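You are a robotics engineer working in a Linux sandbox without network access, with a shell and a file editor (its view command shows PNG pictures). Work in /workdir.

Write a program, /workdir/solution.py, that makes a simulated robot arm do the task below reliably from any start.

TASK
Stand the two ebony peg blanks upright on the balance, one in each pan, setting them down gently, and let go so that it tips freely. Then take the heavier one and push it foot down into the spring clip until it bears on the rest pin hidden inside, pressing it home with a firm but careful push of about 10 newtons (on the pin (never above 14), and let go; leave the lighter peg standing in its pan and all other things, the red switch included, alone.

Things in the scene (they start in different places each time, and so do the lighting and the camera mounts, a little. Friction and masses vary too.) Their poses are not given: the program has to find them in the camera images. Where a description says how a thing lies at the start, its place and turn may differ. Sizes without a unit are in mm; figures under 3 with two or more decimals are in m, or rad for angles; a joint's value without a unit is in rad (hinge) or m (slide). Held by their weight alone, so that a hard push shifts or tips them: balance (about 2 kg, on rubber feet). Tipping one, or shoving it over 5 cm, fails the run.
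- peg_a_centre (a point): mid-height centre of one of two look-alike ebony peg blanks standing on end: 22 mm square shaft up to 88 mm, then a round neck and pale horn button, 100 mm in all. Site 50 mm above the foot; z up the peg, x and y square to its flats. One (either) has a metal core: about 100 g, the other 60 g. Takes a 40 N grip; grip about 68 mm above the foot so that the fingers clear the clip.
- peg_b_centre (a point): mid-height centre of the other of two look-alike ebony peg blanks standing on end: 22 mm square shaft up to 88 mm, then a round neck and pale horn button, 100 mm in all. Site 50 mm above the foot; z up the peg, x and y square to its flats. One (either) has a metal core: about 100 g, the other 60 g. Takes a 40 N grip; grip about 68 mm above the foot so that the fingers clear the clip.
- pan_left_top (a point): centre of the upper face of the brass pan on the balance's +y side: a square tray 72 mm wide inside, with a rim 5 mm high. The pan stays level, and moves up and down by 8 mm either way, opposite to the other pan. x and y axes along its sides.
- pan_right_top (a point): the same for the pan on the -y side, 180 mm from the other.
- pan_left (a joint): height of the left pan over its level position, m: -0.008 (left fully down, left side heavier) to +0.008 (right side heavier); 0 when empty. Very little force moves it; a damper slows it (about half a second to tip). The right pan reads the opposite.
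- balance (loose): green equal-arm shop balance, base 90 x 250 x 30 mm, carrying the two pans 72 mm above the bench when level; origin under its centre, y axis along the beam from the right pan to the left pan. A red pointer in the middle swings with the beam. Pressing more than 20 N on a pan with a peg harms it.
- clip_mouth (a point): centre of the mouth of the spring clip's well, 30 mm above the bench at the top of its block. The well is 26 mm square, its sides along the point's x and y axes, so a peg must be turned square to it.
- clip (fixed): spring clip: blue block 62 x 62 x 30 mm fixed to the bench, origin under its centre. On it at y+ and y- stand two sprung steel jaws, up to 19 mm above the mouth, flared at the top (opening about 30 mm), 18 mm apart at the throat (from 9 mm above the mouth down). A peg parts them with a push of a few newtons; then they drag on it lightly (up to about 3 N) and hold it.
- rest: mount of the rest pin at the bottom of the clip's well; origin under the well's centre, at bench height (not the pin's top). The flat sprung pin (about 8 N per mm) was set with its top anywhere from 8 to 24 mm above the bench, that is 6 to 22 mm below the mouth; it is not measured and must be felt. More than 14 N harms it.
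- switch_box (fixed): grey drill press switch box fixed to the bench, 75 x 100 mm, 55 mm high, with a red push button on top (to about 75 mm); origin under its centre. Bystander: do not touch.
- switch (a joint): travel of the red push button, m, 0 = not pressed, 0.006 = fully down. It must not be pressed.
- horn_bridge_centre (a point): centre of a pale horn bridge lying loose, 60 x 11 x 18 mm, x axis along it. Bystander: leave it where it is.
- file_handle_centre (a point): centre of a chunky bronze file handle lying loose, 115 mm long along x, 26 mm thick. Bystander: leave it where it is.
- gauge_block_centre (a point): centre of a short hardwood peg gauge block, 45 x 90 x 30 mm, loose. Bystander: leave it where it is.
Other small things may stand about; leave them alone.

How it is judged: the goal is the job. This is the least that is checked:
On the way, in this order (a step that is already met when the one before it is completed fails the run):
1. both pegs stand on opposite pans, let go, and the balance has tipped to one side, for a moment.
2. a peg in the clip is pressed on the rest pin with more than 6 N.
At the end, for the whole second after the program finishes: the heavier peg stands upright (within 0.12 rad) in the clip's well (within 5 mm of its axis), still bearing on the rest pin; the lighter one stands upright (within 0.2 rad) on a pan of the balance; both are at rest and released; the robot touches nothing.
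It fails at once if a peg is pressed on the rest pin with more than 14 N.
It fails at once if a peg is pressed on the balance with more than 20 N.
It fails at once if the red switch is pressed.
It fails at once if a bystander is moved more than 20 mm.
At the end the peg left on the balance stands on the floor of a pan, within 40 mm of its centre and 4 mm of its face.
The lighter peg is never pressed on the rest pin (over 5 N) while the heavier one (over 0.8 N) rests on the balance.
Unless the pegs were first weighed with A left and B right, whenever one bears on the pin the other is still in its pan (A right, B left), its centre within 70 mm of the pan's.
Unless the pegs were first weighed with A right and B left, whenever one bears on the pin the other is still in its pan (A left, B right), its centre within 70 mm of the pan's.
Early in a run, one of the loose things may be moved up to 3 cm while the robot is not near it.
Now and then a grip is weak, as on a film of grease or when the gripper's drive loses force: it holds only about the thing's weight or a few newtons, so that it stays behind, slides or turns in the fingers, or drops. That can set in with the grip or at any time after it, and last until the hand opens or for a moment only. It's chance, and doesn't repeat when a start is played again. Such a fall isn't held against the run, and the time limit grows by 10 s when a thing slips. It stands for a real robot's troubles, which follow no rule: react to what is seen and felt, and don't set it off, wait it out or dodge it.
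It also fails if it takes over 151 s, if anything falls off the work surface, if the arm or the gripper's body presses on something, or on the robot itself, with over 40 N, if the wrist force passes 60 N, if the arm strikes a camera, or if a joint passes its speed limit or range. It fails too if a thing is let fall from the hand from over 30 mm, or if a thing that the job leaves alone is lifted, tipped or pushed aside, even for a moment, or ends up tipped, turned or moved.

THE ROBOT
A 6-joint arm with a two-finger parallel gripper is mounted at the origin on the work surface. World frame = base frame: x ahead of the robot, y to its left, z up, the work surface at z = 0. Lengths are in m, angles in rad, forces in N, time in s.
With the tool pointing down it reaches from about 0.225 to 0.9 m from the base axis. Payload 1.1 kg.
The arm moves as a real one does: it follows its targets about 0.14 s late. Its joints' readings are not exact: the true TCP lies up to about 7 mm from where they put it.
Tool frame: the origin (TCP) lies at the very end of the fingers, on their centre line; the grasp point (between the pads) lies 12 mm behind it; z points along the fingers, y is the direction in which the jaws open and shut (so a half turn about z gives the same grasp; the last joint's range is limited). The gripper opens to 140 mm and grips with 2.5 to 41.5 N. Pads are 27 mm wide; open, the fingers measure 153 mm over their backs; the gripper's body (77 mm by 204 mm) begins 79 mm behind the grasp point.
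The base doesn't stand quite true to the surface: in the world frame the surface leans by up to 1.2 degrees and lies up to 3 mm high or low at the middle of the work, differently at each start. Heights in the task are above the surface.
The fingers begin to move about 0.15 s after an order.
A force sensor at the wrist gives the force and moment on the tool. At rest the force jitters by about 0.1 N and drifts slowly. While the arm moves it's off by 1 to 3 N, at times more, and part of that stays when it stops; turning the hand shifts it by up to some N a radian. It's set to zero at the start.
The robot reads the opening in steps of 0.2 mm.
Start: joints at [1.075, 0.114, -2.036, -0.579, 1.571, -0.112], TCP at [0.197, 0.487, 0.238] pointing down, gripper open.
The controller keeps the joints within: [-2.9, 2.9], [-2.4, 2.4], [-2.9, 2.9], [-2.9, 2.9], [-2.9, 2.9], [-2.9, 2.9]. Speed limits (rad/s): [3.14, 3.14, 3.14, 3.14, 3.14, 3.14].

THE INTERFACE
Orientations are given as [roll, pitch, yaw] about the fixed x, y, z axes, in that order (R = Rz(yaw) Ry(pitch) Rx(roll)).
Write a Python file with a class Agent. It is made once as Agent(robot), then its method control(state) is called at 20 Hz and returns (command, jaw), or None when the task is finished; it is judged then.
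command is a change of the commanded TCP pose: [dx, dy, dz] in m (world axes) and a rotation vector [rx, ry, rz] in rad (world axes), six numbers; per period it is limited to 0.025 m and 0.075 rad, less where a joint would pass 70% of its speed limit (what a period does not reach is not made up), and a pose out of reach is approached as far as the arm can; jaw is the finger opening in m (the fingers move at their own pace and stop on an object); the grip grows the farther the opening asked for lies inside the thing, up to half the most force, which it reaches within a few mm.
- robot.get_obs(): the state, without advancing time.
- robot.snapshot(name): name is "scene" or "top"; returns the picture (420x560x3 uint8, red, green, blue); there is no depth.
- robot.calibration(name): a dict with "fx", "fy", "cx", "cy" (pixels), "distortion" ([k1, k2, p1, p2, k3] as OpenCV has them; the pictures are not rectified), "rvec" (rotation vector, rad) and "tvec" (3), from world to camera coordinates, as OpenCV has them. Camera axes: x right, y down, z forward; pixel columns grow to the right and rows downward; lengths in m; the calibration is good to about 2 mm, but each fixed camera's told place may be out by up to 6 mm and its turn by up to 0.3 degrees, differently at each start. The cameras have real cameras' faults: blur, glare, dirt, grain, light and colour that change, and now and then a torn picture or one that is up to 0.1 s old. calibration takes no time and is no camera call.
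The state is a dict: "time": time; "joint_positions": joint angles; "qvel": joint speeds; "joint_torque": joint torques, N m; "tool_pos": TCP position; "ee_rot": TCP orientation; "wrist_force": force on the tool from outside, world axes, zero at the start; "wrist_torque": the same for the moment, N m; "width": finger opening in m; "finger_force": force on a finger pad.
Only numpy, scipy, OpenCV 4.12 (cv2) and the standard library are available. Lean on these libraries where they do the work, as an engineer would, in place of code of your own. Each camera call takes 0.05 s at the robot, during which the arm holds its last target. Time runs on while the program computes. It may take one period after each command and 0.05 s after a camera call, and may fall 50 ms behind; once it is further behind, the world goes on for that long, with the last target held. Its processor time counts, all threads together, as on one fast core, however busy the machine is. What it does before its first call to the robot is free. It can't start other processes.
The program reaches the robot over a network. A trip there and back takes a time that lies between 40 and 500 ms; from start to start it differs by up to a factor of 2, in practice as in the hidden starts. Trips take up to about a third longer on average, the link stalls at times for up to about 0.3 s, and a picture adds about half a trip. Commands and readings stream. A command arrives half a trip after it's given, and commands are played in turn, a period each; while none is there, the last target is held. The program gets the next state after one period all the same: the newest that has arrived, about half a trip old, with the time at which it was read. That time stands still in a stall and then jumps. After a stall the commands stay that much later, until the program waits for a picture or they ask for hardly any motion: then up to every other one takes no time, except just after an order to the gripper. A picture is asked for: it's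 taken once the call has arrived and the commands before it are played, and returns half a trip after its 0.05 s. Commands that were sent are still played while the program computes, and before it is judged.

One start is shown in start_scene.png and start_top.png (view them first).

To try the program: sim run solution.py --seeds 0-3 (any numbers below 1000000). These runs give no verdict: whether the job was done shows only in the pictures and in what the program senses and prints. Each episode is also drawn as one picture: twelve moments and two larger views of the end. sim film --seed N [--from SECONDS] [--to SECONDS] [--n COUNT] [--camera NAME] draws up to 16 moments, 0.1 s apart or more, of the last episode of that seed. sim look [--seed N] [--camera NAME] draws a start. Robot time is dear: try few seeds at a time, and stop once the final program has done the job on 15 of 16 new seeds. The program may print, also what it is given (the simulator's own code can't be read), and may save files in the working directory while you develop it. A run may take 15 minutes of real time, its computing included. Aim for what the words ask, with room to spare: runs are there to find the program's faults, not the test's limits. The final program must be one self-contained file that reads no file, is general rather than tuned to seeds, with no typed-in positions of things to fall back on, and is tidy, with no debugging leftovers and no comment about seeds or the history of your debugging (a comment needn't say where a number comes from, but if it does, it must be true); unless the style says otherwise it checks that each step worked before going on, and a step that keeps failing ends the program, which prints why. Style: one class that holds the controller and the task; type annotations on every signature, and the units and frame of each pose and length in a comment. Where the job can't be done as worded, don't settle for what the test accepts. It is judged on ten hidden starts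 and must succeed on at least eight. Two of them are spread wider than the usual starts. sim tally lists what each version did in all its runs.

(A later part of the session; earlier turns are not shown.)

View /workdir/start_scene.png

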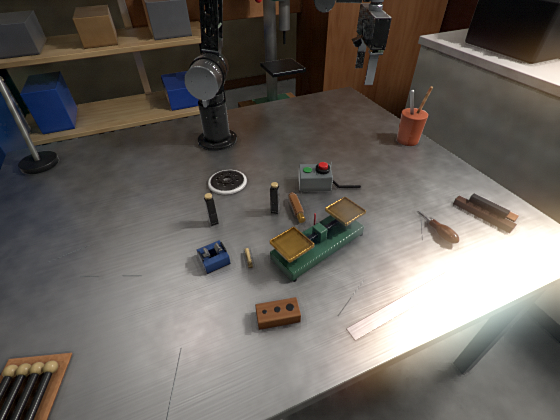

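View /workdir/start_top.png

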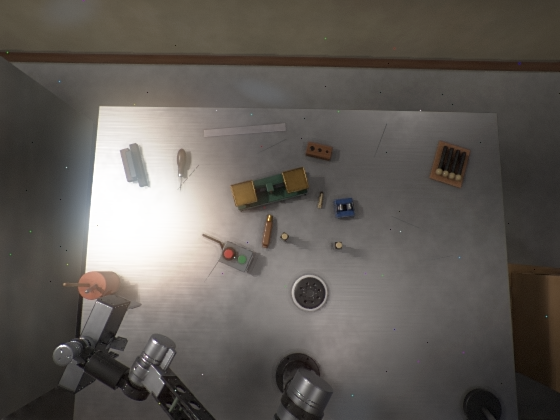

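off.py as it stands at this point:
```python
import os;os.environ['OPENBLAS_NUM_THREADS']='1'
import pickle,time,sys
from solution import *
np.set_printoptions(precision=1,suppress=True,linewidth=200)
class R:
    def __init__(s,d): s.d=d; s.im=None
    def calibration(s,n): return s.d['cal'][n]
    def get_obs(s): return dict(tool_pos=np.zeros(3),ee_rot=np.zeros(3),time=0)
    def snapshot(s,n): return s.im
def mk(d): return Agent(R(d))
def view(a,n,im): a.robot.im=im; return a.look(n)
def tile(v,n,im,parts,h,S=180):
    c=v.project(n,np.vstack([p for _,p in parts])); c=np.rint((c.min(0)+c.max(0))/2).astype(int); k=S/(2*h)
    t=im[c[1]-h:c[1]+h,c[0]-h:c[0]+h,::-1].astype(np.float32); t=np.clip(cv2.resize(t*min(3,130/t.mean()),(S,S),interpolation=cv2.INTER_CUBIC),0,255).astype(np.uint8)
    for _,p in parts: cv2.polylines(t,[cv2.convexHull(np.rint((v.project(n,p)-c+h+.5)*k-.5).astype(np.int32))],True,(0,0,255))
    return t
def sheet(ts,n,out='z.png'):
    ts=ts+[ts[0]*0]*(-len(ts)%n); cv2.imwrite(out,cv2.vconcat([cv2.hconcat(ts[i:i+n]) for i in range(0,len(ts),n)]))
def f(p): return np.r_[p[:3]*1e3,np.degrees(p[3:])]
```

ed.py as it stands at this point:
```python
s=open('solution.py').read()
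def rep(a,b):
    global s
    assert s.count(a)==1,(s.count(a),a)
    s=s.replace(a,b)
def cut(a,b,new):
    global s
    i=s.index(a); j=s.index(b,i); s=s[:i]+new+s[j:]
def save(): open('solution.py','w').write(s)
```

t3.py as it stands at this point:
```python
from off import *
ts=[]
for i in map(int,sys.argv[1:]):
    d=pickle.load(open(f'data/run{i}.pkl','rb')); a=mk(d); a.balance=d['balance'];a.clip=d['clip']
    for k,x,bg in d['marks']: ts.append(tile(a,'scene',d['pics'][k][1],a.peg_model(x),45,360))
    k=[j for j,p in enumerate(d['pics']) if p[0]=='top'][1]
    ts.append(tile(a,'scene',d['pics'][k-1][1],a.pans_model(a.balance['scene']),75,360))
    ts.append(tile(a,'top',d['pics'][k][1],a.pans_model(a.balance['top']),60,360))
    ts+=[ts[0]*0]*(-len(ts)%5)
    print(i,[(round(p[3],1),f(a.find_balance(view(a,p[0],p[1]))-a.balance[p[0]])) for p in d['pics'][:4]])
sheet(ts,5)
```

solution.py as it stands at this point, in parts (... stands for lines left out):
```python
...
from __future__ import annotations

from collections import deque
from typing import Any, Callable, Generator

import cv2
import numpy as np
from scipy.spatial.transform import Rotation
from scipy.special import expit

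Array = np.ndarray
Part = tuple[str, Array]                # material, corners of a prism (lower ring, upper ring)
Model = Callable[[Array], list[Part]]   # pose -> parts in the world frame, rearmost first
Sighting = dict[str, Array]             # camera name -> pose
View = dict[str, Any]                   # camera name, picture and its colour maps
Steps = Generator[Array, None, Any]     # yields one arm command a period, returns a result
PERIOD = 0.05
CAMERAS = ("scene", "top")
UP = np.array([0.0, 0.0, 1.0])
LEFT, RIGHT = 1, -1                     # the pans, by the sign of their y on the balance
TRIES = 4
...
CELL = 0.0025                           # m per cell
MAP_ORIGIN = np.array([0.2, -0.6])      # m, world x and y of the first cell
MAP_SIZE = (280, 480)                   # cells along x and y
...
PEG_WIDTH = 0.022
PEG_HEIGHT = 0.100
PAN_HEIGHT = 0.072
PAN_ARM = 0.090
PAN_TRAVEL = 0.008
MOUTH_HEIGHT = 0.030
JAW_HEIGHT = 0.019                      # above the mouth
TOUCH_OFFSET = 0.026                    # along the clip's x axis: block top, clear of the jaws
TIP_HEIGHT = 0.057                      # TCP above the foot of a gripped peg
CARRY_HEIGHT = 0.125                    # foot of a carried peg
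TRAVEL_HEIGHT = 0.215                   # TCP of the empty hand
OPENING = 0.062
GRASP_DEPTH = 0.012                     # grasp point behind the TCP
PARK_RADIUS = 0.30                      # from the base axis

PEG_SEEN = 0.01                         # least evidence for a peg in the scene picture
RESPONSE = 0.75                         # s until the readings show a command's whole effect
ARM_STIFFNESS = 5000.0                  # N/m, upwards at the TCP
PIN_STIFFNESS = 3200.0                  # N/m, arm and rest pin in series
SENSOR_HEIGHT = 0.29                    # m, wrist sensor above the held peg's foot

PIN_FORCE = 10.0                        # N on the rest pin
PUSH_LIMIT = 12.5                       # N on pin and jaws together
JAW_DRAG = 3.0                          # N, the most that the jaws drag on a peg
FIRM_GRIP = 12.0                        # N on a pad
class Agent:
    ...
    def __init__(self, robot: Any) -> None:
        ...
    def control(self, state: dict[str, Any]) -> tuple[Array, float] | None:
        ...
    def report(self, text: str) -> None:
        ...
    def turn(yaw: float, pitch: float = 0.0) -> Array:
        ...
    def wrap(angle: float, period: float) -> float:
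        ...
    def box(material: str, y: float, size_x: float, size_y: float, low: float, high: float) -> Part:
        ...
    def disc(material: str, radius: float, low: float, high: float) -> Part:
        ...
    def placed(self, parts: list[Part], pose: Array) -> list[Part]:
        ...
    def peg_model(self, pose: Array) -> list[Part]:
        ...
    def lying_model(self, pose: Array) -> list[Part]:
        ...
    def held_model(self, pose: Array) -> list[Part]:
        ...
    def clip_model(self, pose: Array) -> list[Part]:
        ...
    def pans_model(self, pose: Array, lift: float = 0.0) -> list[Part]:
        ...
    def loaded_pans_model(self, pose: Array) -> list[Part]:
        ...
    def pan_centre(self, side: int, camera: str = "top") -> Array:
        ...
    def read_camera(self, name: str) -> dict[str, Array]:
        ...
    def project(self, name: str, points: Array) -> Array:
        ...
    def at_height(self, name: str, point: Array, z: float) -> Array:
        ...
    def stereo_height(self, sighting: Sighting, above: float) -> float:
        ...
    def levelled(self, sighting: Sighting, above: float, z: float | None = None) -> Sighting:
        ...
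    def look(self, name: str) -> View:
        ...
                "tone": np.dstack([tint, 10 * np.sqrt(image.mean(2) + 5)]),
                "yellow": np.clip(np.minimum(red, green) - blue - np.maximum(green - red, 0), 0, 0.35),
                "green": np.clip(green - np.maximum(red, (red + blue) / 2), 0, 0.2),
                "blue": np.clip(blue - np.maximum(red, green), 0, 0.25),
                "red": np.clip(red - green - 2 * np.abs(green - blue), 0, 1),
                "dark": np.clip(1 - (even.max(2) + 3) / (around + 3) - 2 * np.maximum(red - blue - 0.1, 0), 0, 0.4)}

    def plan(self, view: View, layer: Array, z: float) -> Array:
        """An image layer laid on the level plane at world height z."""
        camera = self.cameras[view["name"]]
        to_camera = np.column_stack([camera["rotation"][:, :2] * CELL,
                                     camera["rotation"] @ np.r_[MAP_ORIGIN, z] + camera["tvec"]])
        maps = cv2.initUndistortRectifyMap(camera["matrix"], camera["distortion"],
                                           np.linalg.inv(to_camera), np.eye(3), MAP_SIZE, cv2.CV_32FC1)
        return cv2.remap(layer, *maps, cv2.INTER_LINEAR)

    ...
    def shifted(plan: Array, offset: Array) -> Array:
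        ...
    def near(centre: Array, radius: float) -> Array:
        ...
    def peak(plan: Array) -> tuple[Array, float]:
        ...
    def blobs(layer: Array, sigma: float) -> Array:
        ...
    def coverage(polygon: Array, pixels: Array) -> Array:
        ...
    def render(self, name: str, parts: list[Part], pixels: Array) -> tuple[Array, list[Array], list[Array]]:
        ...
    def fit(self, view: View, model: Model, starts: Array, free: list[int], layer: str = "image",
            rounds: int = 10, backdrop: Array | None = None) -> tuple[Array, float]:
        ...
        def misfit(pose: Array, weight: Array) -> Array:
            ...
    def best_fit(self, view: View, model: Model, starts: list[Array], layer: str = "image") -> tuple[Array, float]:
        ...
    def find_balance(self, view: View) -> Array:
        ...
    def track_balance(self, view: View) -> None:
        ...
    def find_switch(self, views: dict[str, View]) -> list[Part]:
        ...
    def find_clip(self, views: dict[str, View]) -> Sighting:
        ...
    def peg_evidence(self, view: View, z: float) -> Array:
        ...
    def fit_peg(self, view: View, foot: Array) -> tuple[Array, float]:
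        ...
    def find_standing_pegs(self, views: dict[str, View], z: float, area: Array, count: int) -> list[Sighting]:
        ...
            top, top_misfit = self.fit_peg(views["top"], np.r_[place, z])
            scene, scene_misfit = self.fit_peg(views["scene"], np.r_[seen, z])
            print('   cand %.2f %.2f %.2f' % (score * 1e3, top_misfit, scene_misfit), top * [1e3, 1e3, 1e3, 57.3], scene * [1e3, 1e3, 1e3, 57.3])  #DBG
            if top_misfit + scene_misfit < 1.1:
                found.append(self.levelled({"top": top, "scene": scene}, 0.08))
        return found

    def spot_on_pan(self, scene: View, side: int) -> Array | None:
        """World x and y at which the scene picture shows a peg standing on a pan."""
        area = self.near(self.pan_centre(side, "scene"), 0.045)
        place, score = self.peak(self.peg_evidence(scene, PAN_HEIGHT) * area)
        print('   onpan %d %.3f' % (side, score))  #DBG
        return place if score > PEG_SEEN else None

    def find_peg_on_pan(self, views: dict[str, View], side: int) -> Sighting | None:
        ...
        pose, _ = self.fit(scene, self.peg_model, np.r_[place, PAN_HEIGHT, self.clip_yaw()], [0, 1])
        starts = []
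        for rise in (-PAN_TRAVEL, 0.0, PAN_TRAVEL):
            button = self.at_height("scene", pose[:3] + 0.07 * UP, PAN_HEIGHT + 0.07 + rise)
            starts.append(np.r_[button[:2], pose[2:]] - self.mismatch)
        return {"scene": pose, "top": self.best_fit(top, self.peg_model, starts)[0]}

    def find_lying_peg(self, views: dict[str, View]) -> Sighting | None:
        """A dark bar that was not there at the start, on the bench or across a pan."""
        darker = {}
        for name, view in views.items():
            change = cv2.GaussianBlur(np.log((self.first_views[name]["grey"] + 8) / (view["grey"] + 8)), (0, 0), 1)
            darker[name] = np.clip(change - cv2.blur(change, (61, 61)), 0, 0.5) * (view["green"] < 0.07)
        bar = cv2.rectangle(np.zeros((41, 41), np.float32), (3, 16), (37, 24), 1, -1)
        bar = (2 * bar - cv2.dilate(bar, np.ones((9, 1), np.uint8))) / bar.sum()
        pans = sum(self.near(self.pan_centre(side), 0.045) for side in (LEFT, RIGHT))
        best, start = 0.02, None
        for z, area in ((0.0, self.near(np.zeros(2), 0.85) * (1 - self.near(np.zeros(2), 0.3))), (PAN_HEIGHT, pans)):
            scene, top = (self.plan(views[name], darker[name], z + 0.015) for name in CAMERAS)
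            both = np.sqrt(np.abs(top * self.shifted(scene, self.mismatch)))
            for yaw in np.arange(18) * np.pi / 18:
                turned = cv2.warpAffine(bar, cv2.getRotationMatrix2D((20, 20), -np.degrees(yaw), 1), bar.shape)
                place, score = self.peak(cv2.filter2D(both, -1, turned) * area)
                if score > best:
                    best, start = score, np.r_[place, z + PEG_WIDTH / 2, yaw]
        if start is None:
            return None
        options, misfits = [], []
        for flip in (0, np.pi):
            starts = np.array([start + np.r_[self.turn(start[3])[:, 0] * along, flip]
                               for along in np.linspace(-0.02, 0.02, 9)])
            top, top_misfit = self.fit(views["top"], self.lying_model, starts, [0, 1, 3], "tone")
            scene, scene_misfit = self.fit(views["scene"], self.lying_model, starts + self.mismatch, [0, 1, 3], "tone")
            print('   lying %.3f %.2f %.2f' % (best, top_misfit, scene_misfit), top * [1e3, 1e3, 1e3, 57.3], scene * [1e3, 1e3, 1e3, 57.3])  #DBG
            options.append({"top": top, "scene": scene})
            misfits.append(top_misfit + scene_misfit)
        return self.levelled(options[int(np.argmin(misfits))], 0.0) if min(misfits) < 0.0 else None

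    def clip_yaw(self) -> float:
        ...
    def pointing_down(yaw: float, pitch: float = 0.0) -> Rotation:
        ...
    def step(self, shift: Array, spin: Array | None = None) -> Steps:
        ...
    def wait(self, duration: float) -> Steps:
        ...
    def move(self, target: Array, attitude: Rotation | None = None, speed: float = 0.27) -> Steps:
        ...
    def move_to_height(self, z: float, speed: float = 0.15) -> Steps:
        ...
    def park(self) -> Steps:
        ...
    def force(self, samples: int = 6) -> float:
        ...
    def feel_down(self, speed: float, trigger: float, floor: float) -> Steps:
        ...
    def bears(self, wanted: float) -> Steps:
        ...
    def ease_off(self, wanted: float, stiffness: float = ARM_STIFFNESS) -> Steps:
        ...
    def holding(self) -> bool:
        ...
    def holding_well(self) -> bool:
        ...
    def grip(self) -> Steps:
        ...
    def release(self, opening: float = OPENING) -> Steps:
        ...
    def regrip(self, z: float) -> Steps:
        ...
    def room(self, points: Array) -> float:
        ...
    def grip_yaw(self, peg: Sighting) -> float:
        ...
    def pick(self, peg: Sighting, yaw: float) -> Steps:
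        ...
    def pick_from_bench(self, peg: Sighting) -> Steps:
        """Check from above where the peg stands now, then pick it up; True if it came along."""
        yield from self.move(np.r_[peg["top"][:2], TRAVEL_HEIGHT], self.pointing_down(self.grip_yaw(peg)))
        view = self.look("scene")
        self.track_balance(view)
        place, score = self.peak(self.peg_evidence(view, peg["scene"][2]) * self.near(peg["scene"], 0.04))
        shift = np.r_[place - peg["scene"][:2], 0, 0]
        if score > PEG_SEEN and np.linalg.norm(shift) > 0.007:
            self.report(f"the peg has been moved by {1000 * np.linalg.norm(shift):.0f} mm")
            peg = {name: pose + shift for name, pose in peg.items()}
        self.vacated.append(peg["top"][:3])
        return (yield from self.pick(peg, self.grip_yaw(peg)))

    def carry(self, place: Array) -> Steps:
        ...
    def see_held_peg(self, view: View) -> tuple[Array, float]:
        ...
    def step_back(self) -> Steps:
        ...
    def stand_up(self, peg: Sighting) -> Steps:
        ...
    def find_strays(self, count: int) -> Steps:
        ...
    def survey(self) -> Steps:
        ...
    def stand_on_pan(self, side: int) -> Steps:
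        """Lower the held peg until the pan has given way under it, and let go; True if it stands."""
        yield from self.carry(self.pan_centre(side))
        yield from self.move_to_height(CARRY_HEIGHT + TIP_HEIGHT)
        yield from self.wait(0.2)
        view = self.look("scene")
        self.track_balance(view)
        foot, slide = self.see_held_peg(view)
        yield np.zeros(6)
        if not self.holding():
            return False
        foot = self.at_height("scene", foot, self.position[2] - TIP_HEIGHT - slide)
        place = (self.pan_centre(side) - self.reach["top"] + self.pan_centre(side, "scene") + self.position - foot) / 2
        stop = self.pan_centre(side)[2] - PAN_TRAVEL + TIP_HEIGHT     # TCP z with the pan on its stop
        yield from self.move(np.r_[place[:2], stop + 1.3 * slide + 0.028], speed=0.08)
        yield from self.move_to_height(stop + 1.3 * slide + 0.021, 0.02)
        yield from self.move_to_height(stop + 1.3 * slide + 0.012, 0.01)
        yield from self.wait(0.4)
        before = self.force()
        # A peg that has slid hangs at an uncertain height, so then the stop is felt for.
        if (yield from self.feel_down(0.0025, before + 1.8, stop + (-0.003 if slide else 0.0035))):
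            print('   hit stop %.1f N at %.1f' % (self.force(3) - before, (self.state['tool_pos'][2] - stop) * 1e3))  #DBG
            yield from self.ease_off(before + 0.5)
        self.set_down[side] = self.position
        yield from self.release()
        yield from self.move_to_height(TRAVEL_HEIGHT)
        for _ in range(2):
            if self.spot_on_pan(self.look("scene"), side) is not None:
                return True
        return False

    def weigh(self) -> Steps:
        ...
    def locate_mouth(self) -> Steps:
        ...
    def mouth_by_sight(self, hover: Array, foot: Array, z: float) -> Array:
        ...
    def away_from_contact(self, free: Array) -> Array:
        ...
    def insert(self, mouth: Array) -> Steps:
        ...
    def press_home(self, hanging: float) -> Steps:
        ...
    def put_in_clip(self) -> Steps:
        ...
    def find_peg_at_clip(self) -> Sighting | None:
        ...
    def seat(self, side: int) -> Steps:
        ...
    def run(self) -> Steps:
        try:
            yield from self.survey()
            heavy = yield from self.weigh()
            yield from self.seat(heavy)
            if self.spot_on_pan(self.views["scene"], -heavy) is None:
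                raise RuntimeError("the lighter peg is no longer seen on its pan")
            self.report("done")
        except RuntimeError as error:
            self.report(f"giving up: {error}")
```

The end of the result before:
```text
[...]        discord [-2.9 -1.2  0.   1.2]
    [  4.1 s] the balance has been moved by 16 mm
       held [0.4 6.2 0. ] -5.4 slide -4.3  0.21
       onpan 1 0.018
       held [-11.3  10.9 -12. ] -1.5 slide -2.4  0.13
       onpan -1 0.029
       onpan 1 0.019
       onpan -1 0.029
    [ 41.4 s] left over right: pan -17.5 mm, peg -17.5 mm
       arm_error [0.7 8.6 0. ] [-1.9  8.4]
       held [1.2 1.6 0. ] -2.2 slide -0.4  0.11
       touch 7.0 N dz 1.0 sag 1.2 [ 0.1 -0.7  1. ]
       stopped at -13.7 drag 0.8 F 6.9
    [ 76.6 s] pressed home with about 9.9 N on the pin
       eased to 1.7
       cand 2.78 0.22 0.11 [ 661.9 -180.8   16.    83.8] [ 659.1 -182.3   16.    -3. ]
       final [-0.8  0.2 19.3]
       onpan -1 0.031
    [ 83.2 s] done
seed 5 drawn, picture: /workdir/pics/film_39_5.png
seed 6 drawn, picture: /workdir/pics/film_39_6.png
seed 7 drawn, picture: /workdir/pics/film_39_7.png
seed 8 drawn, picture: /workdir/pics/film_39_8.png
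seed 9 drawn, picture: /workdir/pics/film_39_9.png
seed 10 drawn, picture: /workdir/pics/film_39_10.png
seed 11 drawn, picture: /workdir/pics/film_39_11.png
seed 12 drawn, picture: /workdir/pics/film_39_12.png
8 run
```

```bash
cd /workdir; cat >> off.py <<'E'
def load(i):
    d=pickle.load(open(f'data/run{i}.pkl','rb')); a=mk(d); a.balance=d['balance'];a.clip=d['clip']; a.mark=lambda x:0
    a.first_views={p[0]:view(a,p[0],p[1]) for p in d['pics'][:2]}
    b={n:a.find_balance(v) for n,v in a.first_views.items()}; a.mismatch=(b['scene']-b['top'])*[1,1,0,0]
    a.datum=a.stereo_height(a.clip,.03)-a.clip['top'][2]
    ks=[j for j,p in enumerate(d['pics']) if p[0]=='top']
    return d,a,[{p[0]:view(a,p[0],p[1]) for p in d['pics'][k-1:k+1]} for k in ks]
E
cat > t5.py <<'E'
from off import *
ts=[]
for i in map(int,sys.argv[1:]):
    d,a,Vs=load(i); V=Vs[1]; print('seed',i); [a.spot_on_pan(Vs[0]['scene'],s) for s in(1,-1)]
    for s in(1,-1):
        p=a.find_peg_on_pan(V,s)
        if p: ts+=[tile(a,n,V[n]['image'],a.peg_model(p[n]),32 if n=='scene' else 16,230) for n in CAMERAS]; print('        dz %.1f'%((a.stereo_height(p,.08)-a.datum-a.pan_centre(s)[2])*1e3))
sheet(ts,8)
E
python3 t5.py 5 9 1 12 | tr '\n' ' ' | sed 's/seed/\nseed/g'
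```

View /workdir/z.png

```text

seed 5    onpan 1 0.000    onpan -1 0.013    onpan 1 0.012         dz -5.1    onpan -1 0.031         dz 2.4 
seed 9    onpan 1 0.000    onpan -1 0.013    onpan 1 0.016         dz -5.7    onpan -1 0.019         dz 3.4 
seed 1    onpan 1 0.000    onpan -1 0.003    onpan 1 0.017         dz -5.8    onpan -1 0.020         dz 10.9 
seed 12    onpan 1 0.000    onpan -1 0.028    onpan 1 0.019         dz -8.1    onpan -1 0.029         dz 8.1
```

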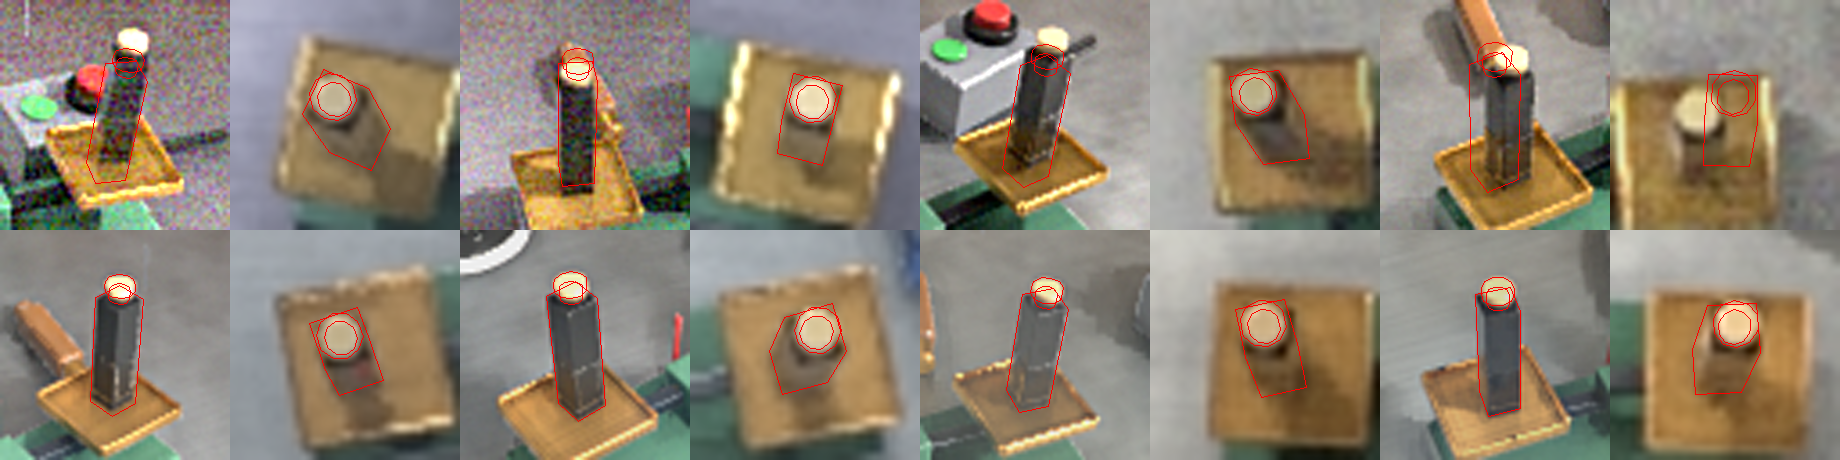

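```bash
cd /workdir; python3 - <<'E'
from ed import *
cut("    def spot_on_pan","    def find_lying_peg",'''    def sight_on_pan(self, scene: View, side: int, offset: Array, spread: float) -> Array | None:
        """Scene pose of a peg standing within spread (m) of a world offset from a pan's centre, or None."""
        foot = self.pan_centre(side, "scene") + offset
        starts = [np.r_[foot + [0, y, z], self.clip_yaw()]
                  for y in np.arange(-spread, spread + 0.001, 0.003)
                  for z in np.linspace(-1, 1, 7) * (PAN_TRAVEL + spread / 2)]
        pose, _ = self.fit(scene, self.peg_model, np.array(starts), [0, 1], "tone", 4)
        pose, _ = self.fit(scene, self.peg_model, pose, [0, 1], "tone")
        axis = pose[:3] + np.outer([0.02, 0.035, 0.05, 0.065, PEG_HEIGHT], UP)
        *shaft, button = self.sample(scene, "grey", axis)
        print('   onpan %d %.2f %.2f' % (side, max(shaft) / button, _))  #DBG
        return pose if max(shaft) < 0.75 * button else None

    def find_peg_on_pan(self, views: dict[str, View], side: int) -> Sighting | None:
        """The peg standing on a pan, led by its pale button on the brass; its height is not levelled."""
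        top, centre = views["top"], self.pan_centre(side)
        pale = cv2.GaussianBlur(self.plan(top, np.log(top["grey"] + 10), centre[2] + PEG_HEIGHT), (0, 0), 1)
        ring = np.sort([self.shifted(pale, 0.0135 * self.turn(angle)[:, 0]) for angle in np.arange(8) * np.pi / 4], 0)
        place, score = self.peak((pale - ring[3:].mean(0)) * self.near(centre, 0.03))
        print('   button %.2f' % score)  #DBG
        if score < 0.06:
            return None
        pose, _ = self.fit(top, self.peg_model, np.r_[place, centre[2], self.clip_yaw()], [0, 1])
        scene = self.sight_on_pan(views["scene"], side, pose[:3] - centre, 0.003)
        return None if scene is None else {"top": pose, "scene": scene}

''')
rep('''    def plan(self''','''    def sample(self, view: View, layer: str, points: Array) -> Array:
        """Values of an image layer where some world points appear."""
        return map_coordinates(view[layer], self.project(view["name"], points).T[::-1], order=1)

    def plan(self''')
rep("from scipy.spatial","from scipy.ndimage import map_coordinates\nfrom scipy.spatial")
rep('self.spot_on_pan(self.look("scene"), side)','self.sight_on_pan(self.look("scene"), side, np.zeros(3), 0.012)')
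rep('self.spot_on_pan(self.views["scene"], -heavy)','self.find_peg_on_pan(self.views, -heavy)')
cut("        place, score = self.peak(self.peg_evidence(view, peg","            self.report(f\"the peg has been",'''        place, _ = self.peak(self.peg_evidence(view, peg["scene"][2]) * self.near(peg["scene"], 0.04))
        starts = np.array([peg["scene"], np.r_[place, peg["scene"][2:]]])
        shift = self.fit(view, self.peg_model, starts, [0, 1])[0] - peg["scene"]
        if np.linalg.norm(shift) > 0.006:
''')
rep("PEG_SEEN = 0.01                         # least evidence for a peg in the scene picture\n","")
save()
E
cat > t5.py <<'E'
from off import *
ts=[]
for i in map(int,sys.argv[1:]):
    d,a,Vs=load(i); V=Vs[1]; print('seed',i)
    for s in(1,-1):
        p=a.find_peg_on_pan(V,s)
        if p: ts+=[tile(a,n,V[n]['image'],a.peg_model(p[n]),32 if n=='scene' else 16,150) for n in CAMERAS]; print('dz %.1f'%((a.stereo_height(p,.08)-a.datum-a.pan_centre(s)[2])*1e3))
    print('seed   end',[a.find_peg_on_pan(Vs[-1],s) is not None for s in (print('seed') or (1,-1))])
    a.balance=a.levelled({n:a.find_balance(v) for n,v in Vs[0].items()},.072)
    print('EMPTY',[a.find_peg_on_pan(Vs[0],s) is not None for s in(1,-1)],[a.sight_on_pan(Vs[0]['scene'],s,np.zeros(3),.012) is not None for s in(1,-1)])
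sheet(ts,12)
E
python3 t5.py $(seq 0 12) | tr '\n' ' ' | sed 's/seed/\nseed/g;s/  */ /g'
```

View /workdir/z.png

```text

seed 0 button 0.30 onpan 1 0.18 0.20 dz -9.4 button 0.38 onpan -1 0.10 0.17 dz 7.8 
seed button 0.02 button 0.38 onpan -1 0.06 0.16 
seed end [False, True] button 0.02 button 0.03 onpan 1 2.32 0.20 onpan -1 1.25 0.17 EMPTY [False, False] [False, False] 
seed 1 button 0.33 onpan 1 0.40 0.15 dz -4.4 button 0.34 onpan -1 0.40 0.14 dz 11.1 
seed button 0.03 button 0.33 onpan -1 0.40 0.13 
seed end [False, True] button 0.03 button 0.02 onpan 1 1.20 0.12 onpan -1 1.11 0.23 EMPTY [False, False] [False, False] 
seed 2 button 0.44 onpan 1 0.07 0.15 dz 9.8 button 0.38 onpan -1 0.07 0.12 dz -7.2 
seed button 0.42 onpan 1 0.06 0.15 button 0.04 
seed end [True, False] button 0.04 button 0.04 onpan 1 1.32 0.20 onpan -1 1.39 0.20 EMPTY [False, False] [False, False] 
seed 3 button 0.40 onpan 1 0.03 0.09 dz 9.2 button 0.45 onpan -1 0.02 0.07 dz -5.8 
seed button 0.43 onpan 1 0.04 0.10 button 0.10 onpan -1 1.01 0.16 
seed end [True, False] button 0.07 onpan 1 1.19 0.22 button 0.10 onpan -1 1.28 0.10 onpan 1 1.05 0.23 onpan -1 1.06 0.19 EMPTY [False, False] [False, False] 
seed 4 button 0.38 onpan 1 0.22 0.13 dz 2.8 button 0.47 onpan -1 0.17 0.14 dz 8.4 
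seed button 0.09 onpan 1 1.19 0.14 button 0.48 onpan -1 0.18 0.14 
seed end [False, True] button 0.12 onpan 1 1.24 0.19 button 0.22 onpan -1 1.63 0.18 onpan 1 0.92 0.33 onpan -1 1.39 0.17 EMPTY [False, False] [False, False] 
seed 5 button 0.27 onpan 1 0.27 0.39 dz 10.4 button 0.43 onpan -1 0.27 0.31 dz -5.4 
seed button 0.28 onpan 1 0.28 0.35 button 0.15 onpan -1 1.42 0.30 
seed end [True, False] button 0.09 onpan 1 1.34 0.33 button 0.09 onpan -1 1.05 0.21 onpan 1 0.69 0.29 onpan -1 1.01 0.46 EMPTY [False, False] [True, False] 
seed 6 button 0.53 onpan 1 0.23 0.20 dz 8.8 button 0.48 onpan -1 0.15 0.12 dz -7.6 
seed button 0.49 onpan 1 0.22 0.17 button 0.05 
seed end [True, False] button 0.03 button 0.05 onpan 1 0.45 0.35 onpan -1 0.77 0.15 EMPTY [False, False] [True, False] 
seed 7 button 0.53 onpan 1 0.18 0.08 dz 9.1 button 0.41 onpan -1 0.13 0.16 dz -6.5 
seed button 0.54 onpan 1 0.22 0.09 button 0.03 
seed end [True, False] button 0.03 button 0.03 onpan 1 0.88 0.25 onpan -1 0.96 0.22 EMPTY [False, False] [False, False] 
seed 8 button 0.52 onpan 1 0.17 0.11 dz -6.0 button 0.47 onpan -1 0.08 0.15 dz 11.5 
seed button 0.03 button 0.48 onpan -1 0.08 0.14 
seed end [False, True] button 0.03 button 0.03 onpan 1 1.15 0.32 onpan -1 0.98 0.26 EMPTY [False, False] [False, False] 
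seed 9 button 0.38 onpan 1 0.26 0.20 dz 9.0 button 0.45 onpan -1 0.31 0.20 dz -7.2 
seed button 0.39 onpan 1 0.24 0.22 button 0.44 onpan -1 0.31 0.21 
seed end [True, True] button 0.04 button 0.12 onpan -1 1.42 0.18 onpan 1 0.71 0.19 onpan -1 0.92 0.34 EMPTY [False, False] [True, False] 
seed 10 button 0.35 onpan 1 0.14 0.11 dz -6.1 button 0.35 onpan -1 0.07 0.16 dz 9.1 
seed button 0.03 button 0.36 onpan -1 0.06 0.15 
seed end [False, True] button 0.03 button 0.04 onpan 1 1.21 0.33 onpan -1 1.45 0.35 EMPTY [False, False] [False, False] 
seed 11 button 0.26 onpan 1 0.23 0.15 dz -5.7 button 0.27 onpan -1 0.21 0.18 dz 9.9 
seed button 0.02 button 0.29 onpan -1 0.19 0.20 
seed end [False, True] button 0.01 button 0.02 onpan 1 0.86 0.20 onpan -1 0.44 0.24 EMPTY [False, False] [False, True] 
seed 12 button 0.41 onpan 1 0.47 0.17 dz -7.4 button 0.39 onpan -1 0.42 0.10 dz 8.5 
seed button 0.02 button 0.39 onpan -1 0.41 0.10 
seed end [False, True] button 0.03 button 0.08 onpan -1 1.07 0.15 onpan 1 0.96 0.25 onpan -1 1.08 0.14 EMPTY [False, False] [False, False]
```

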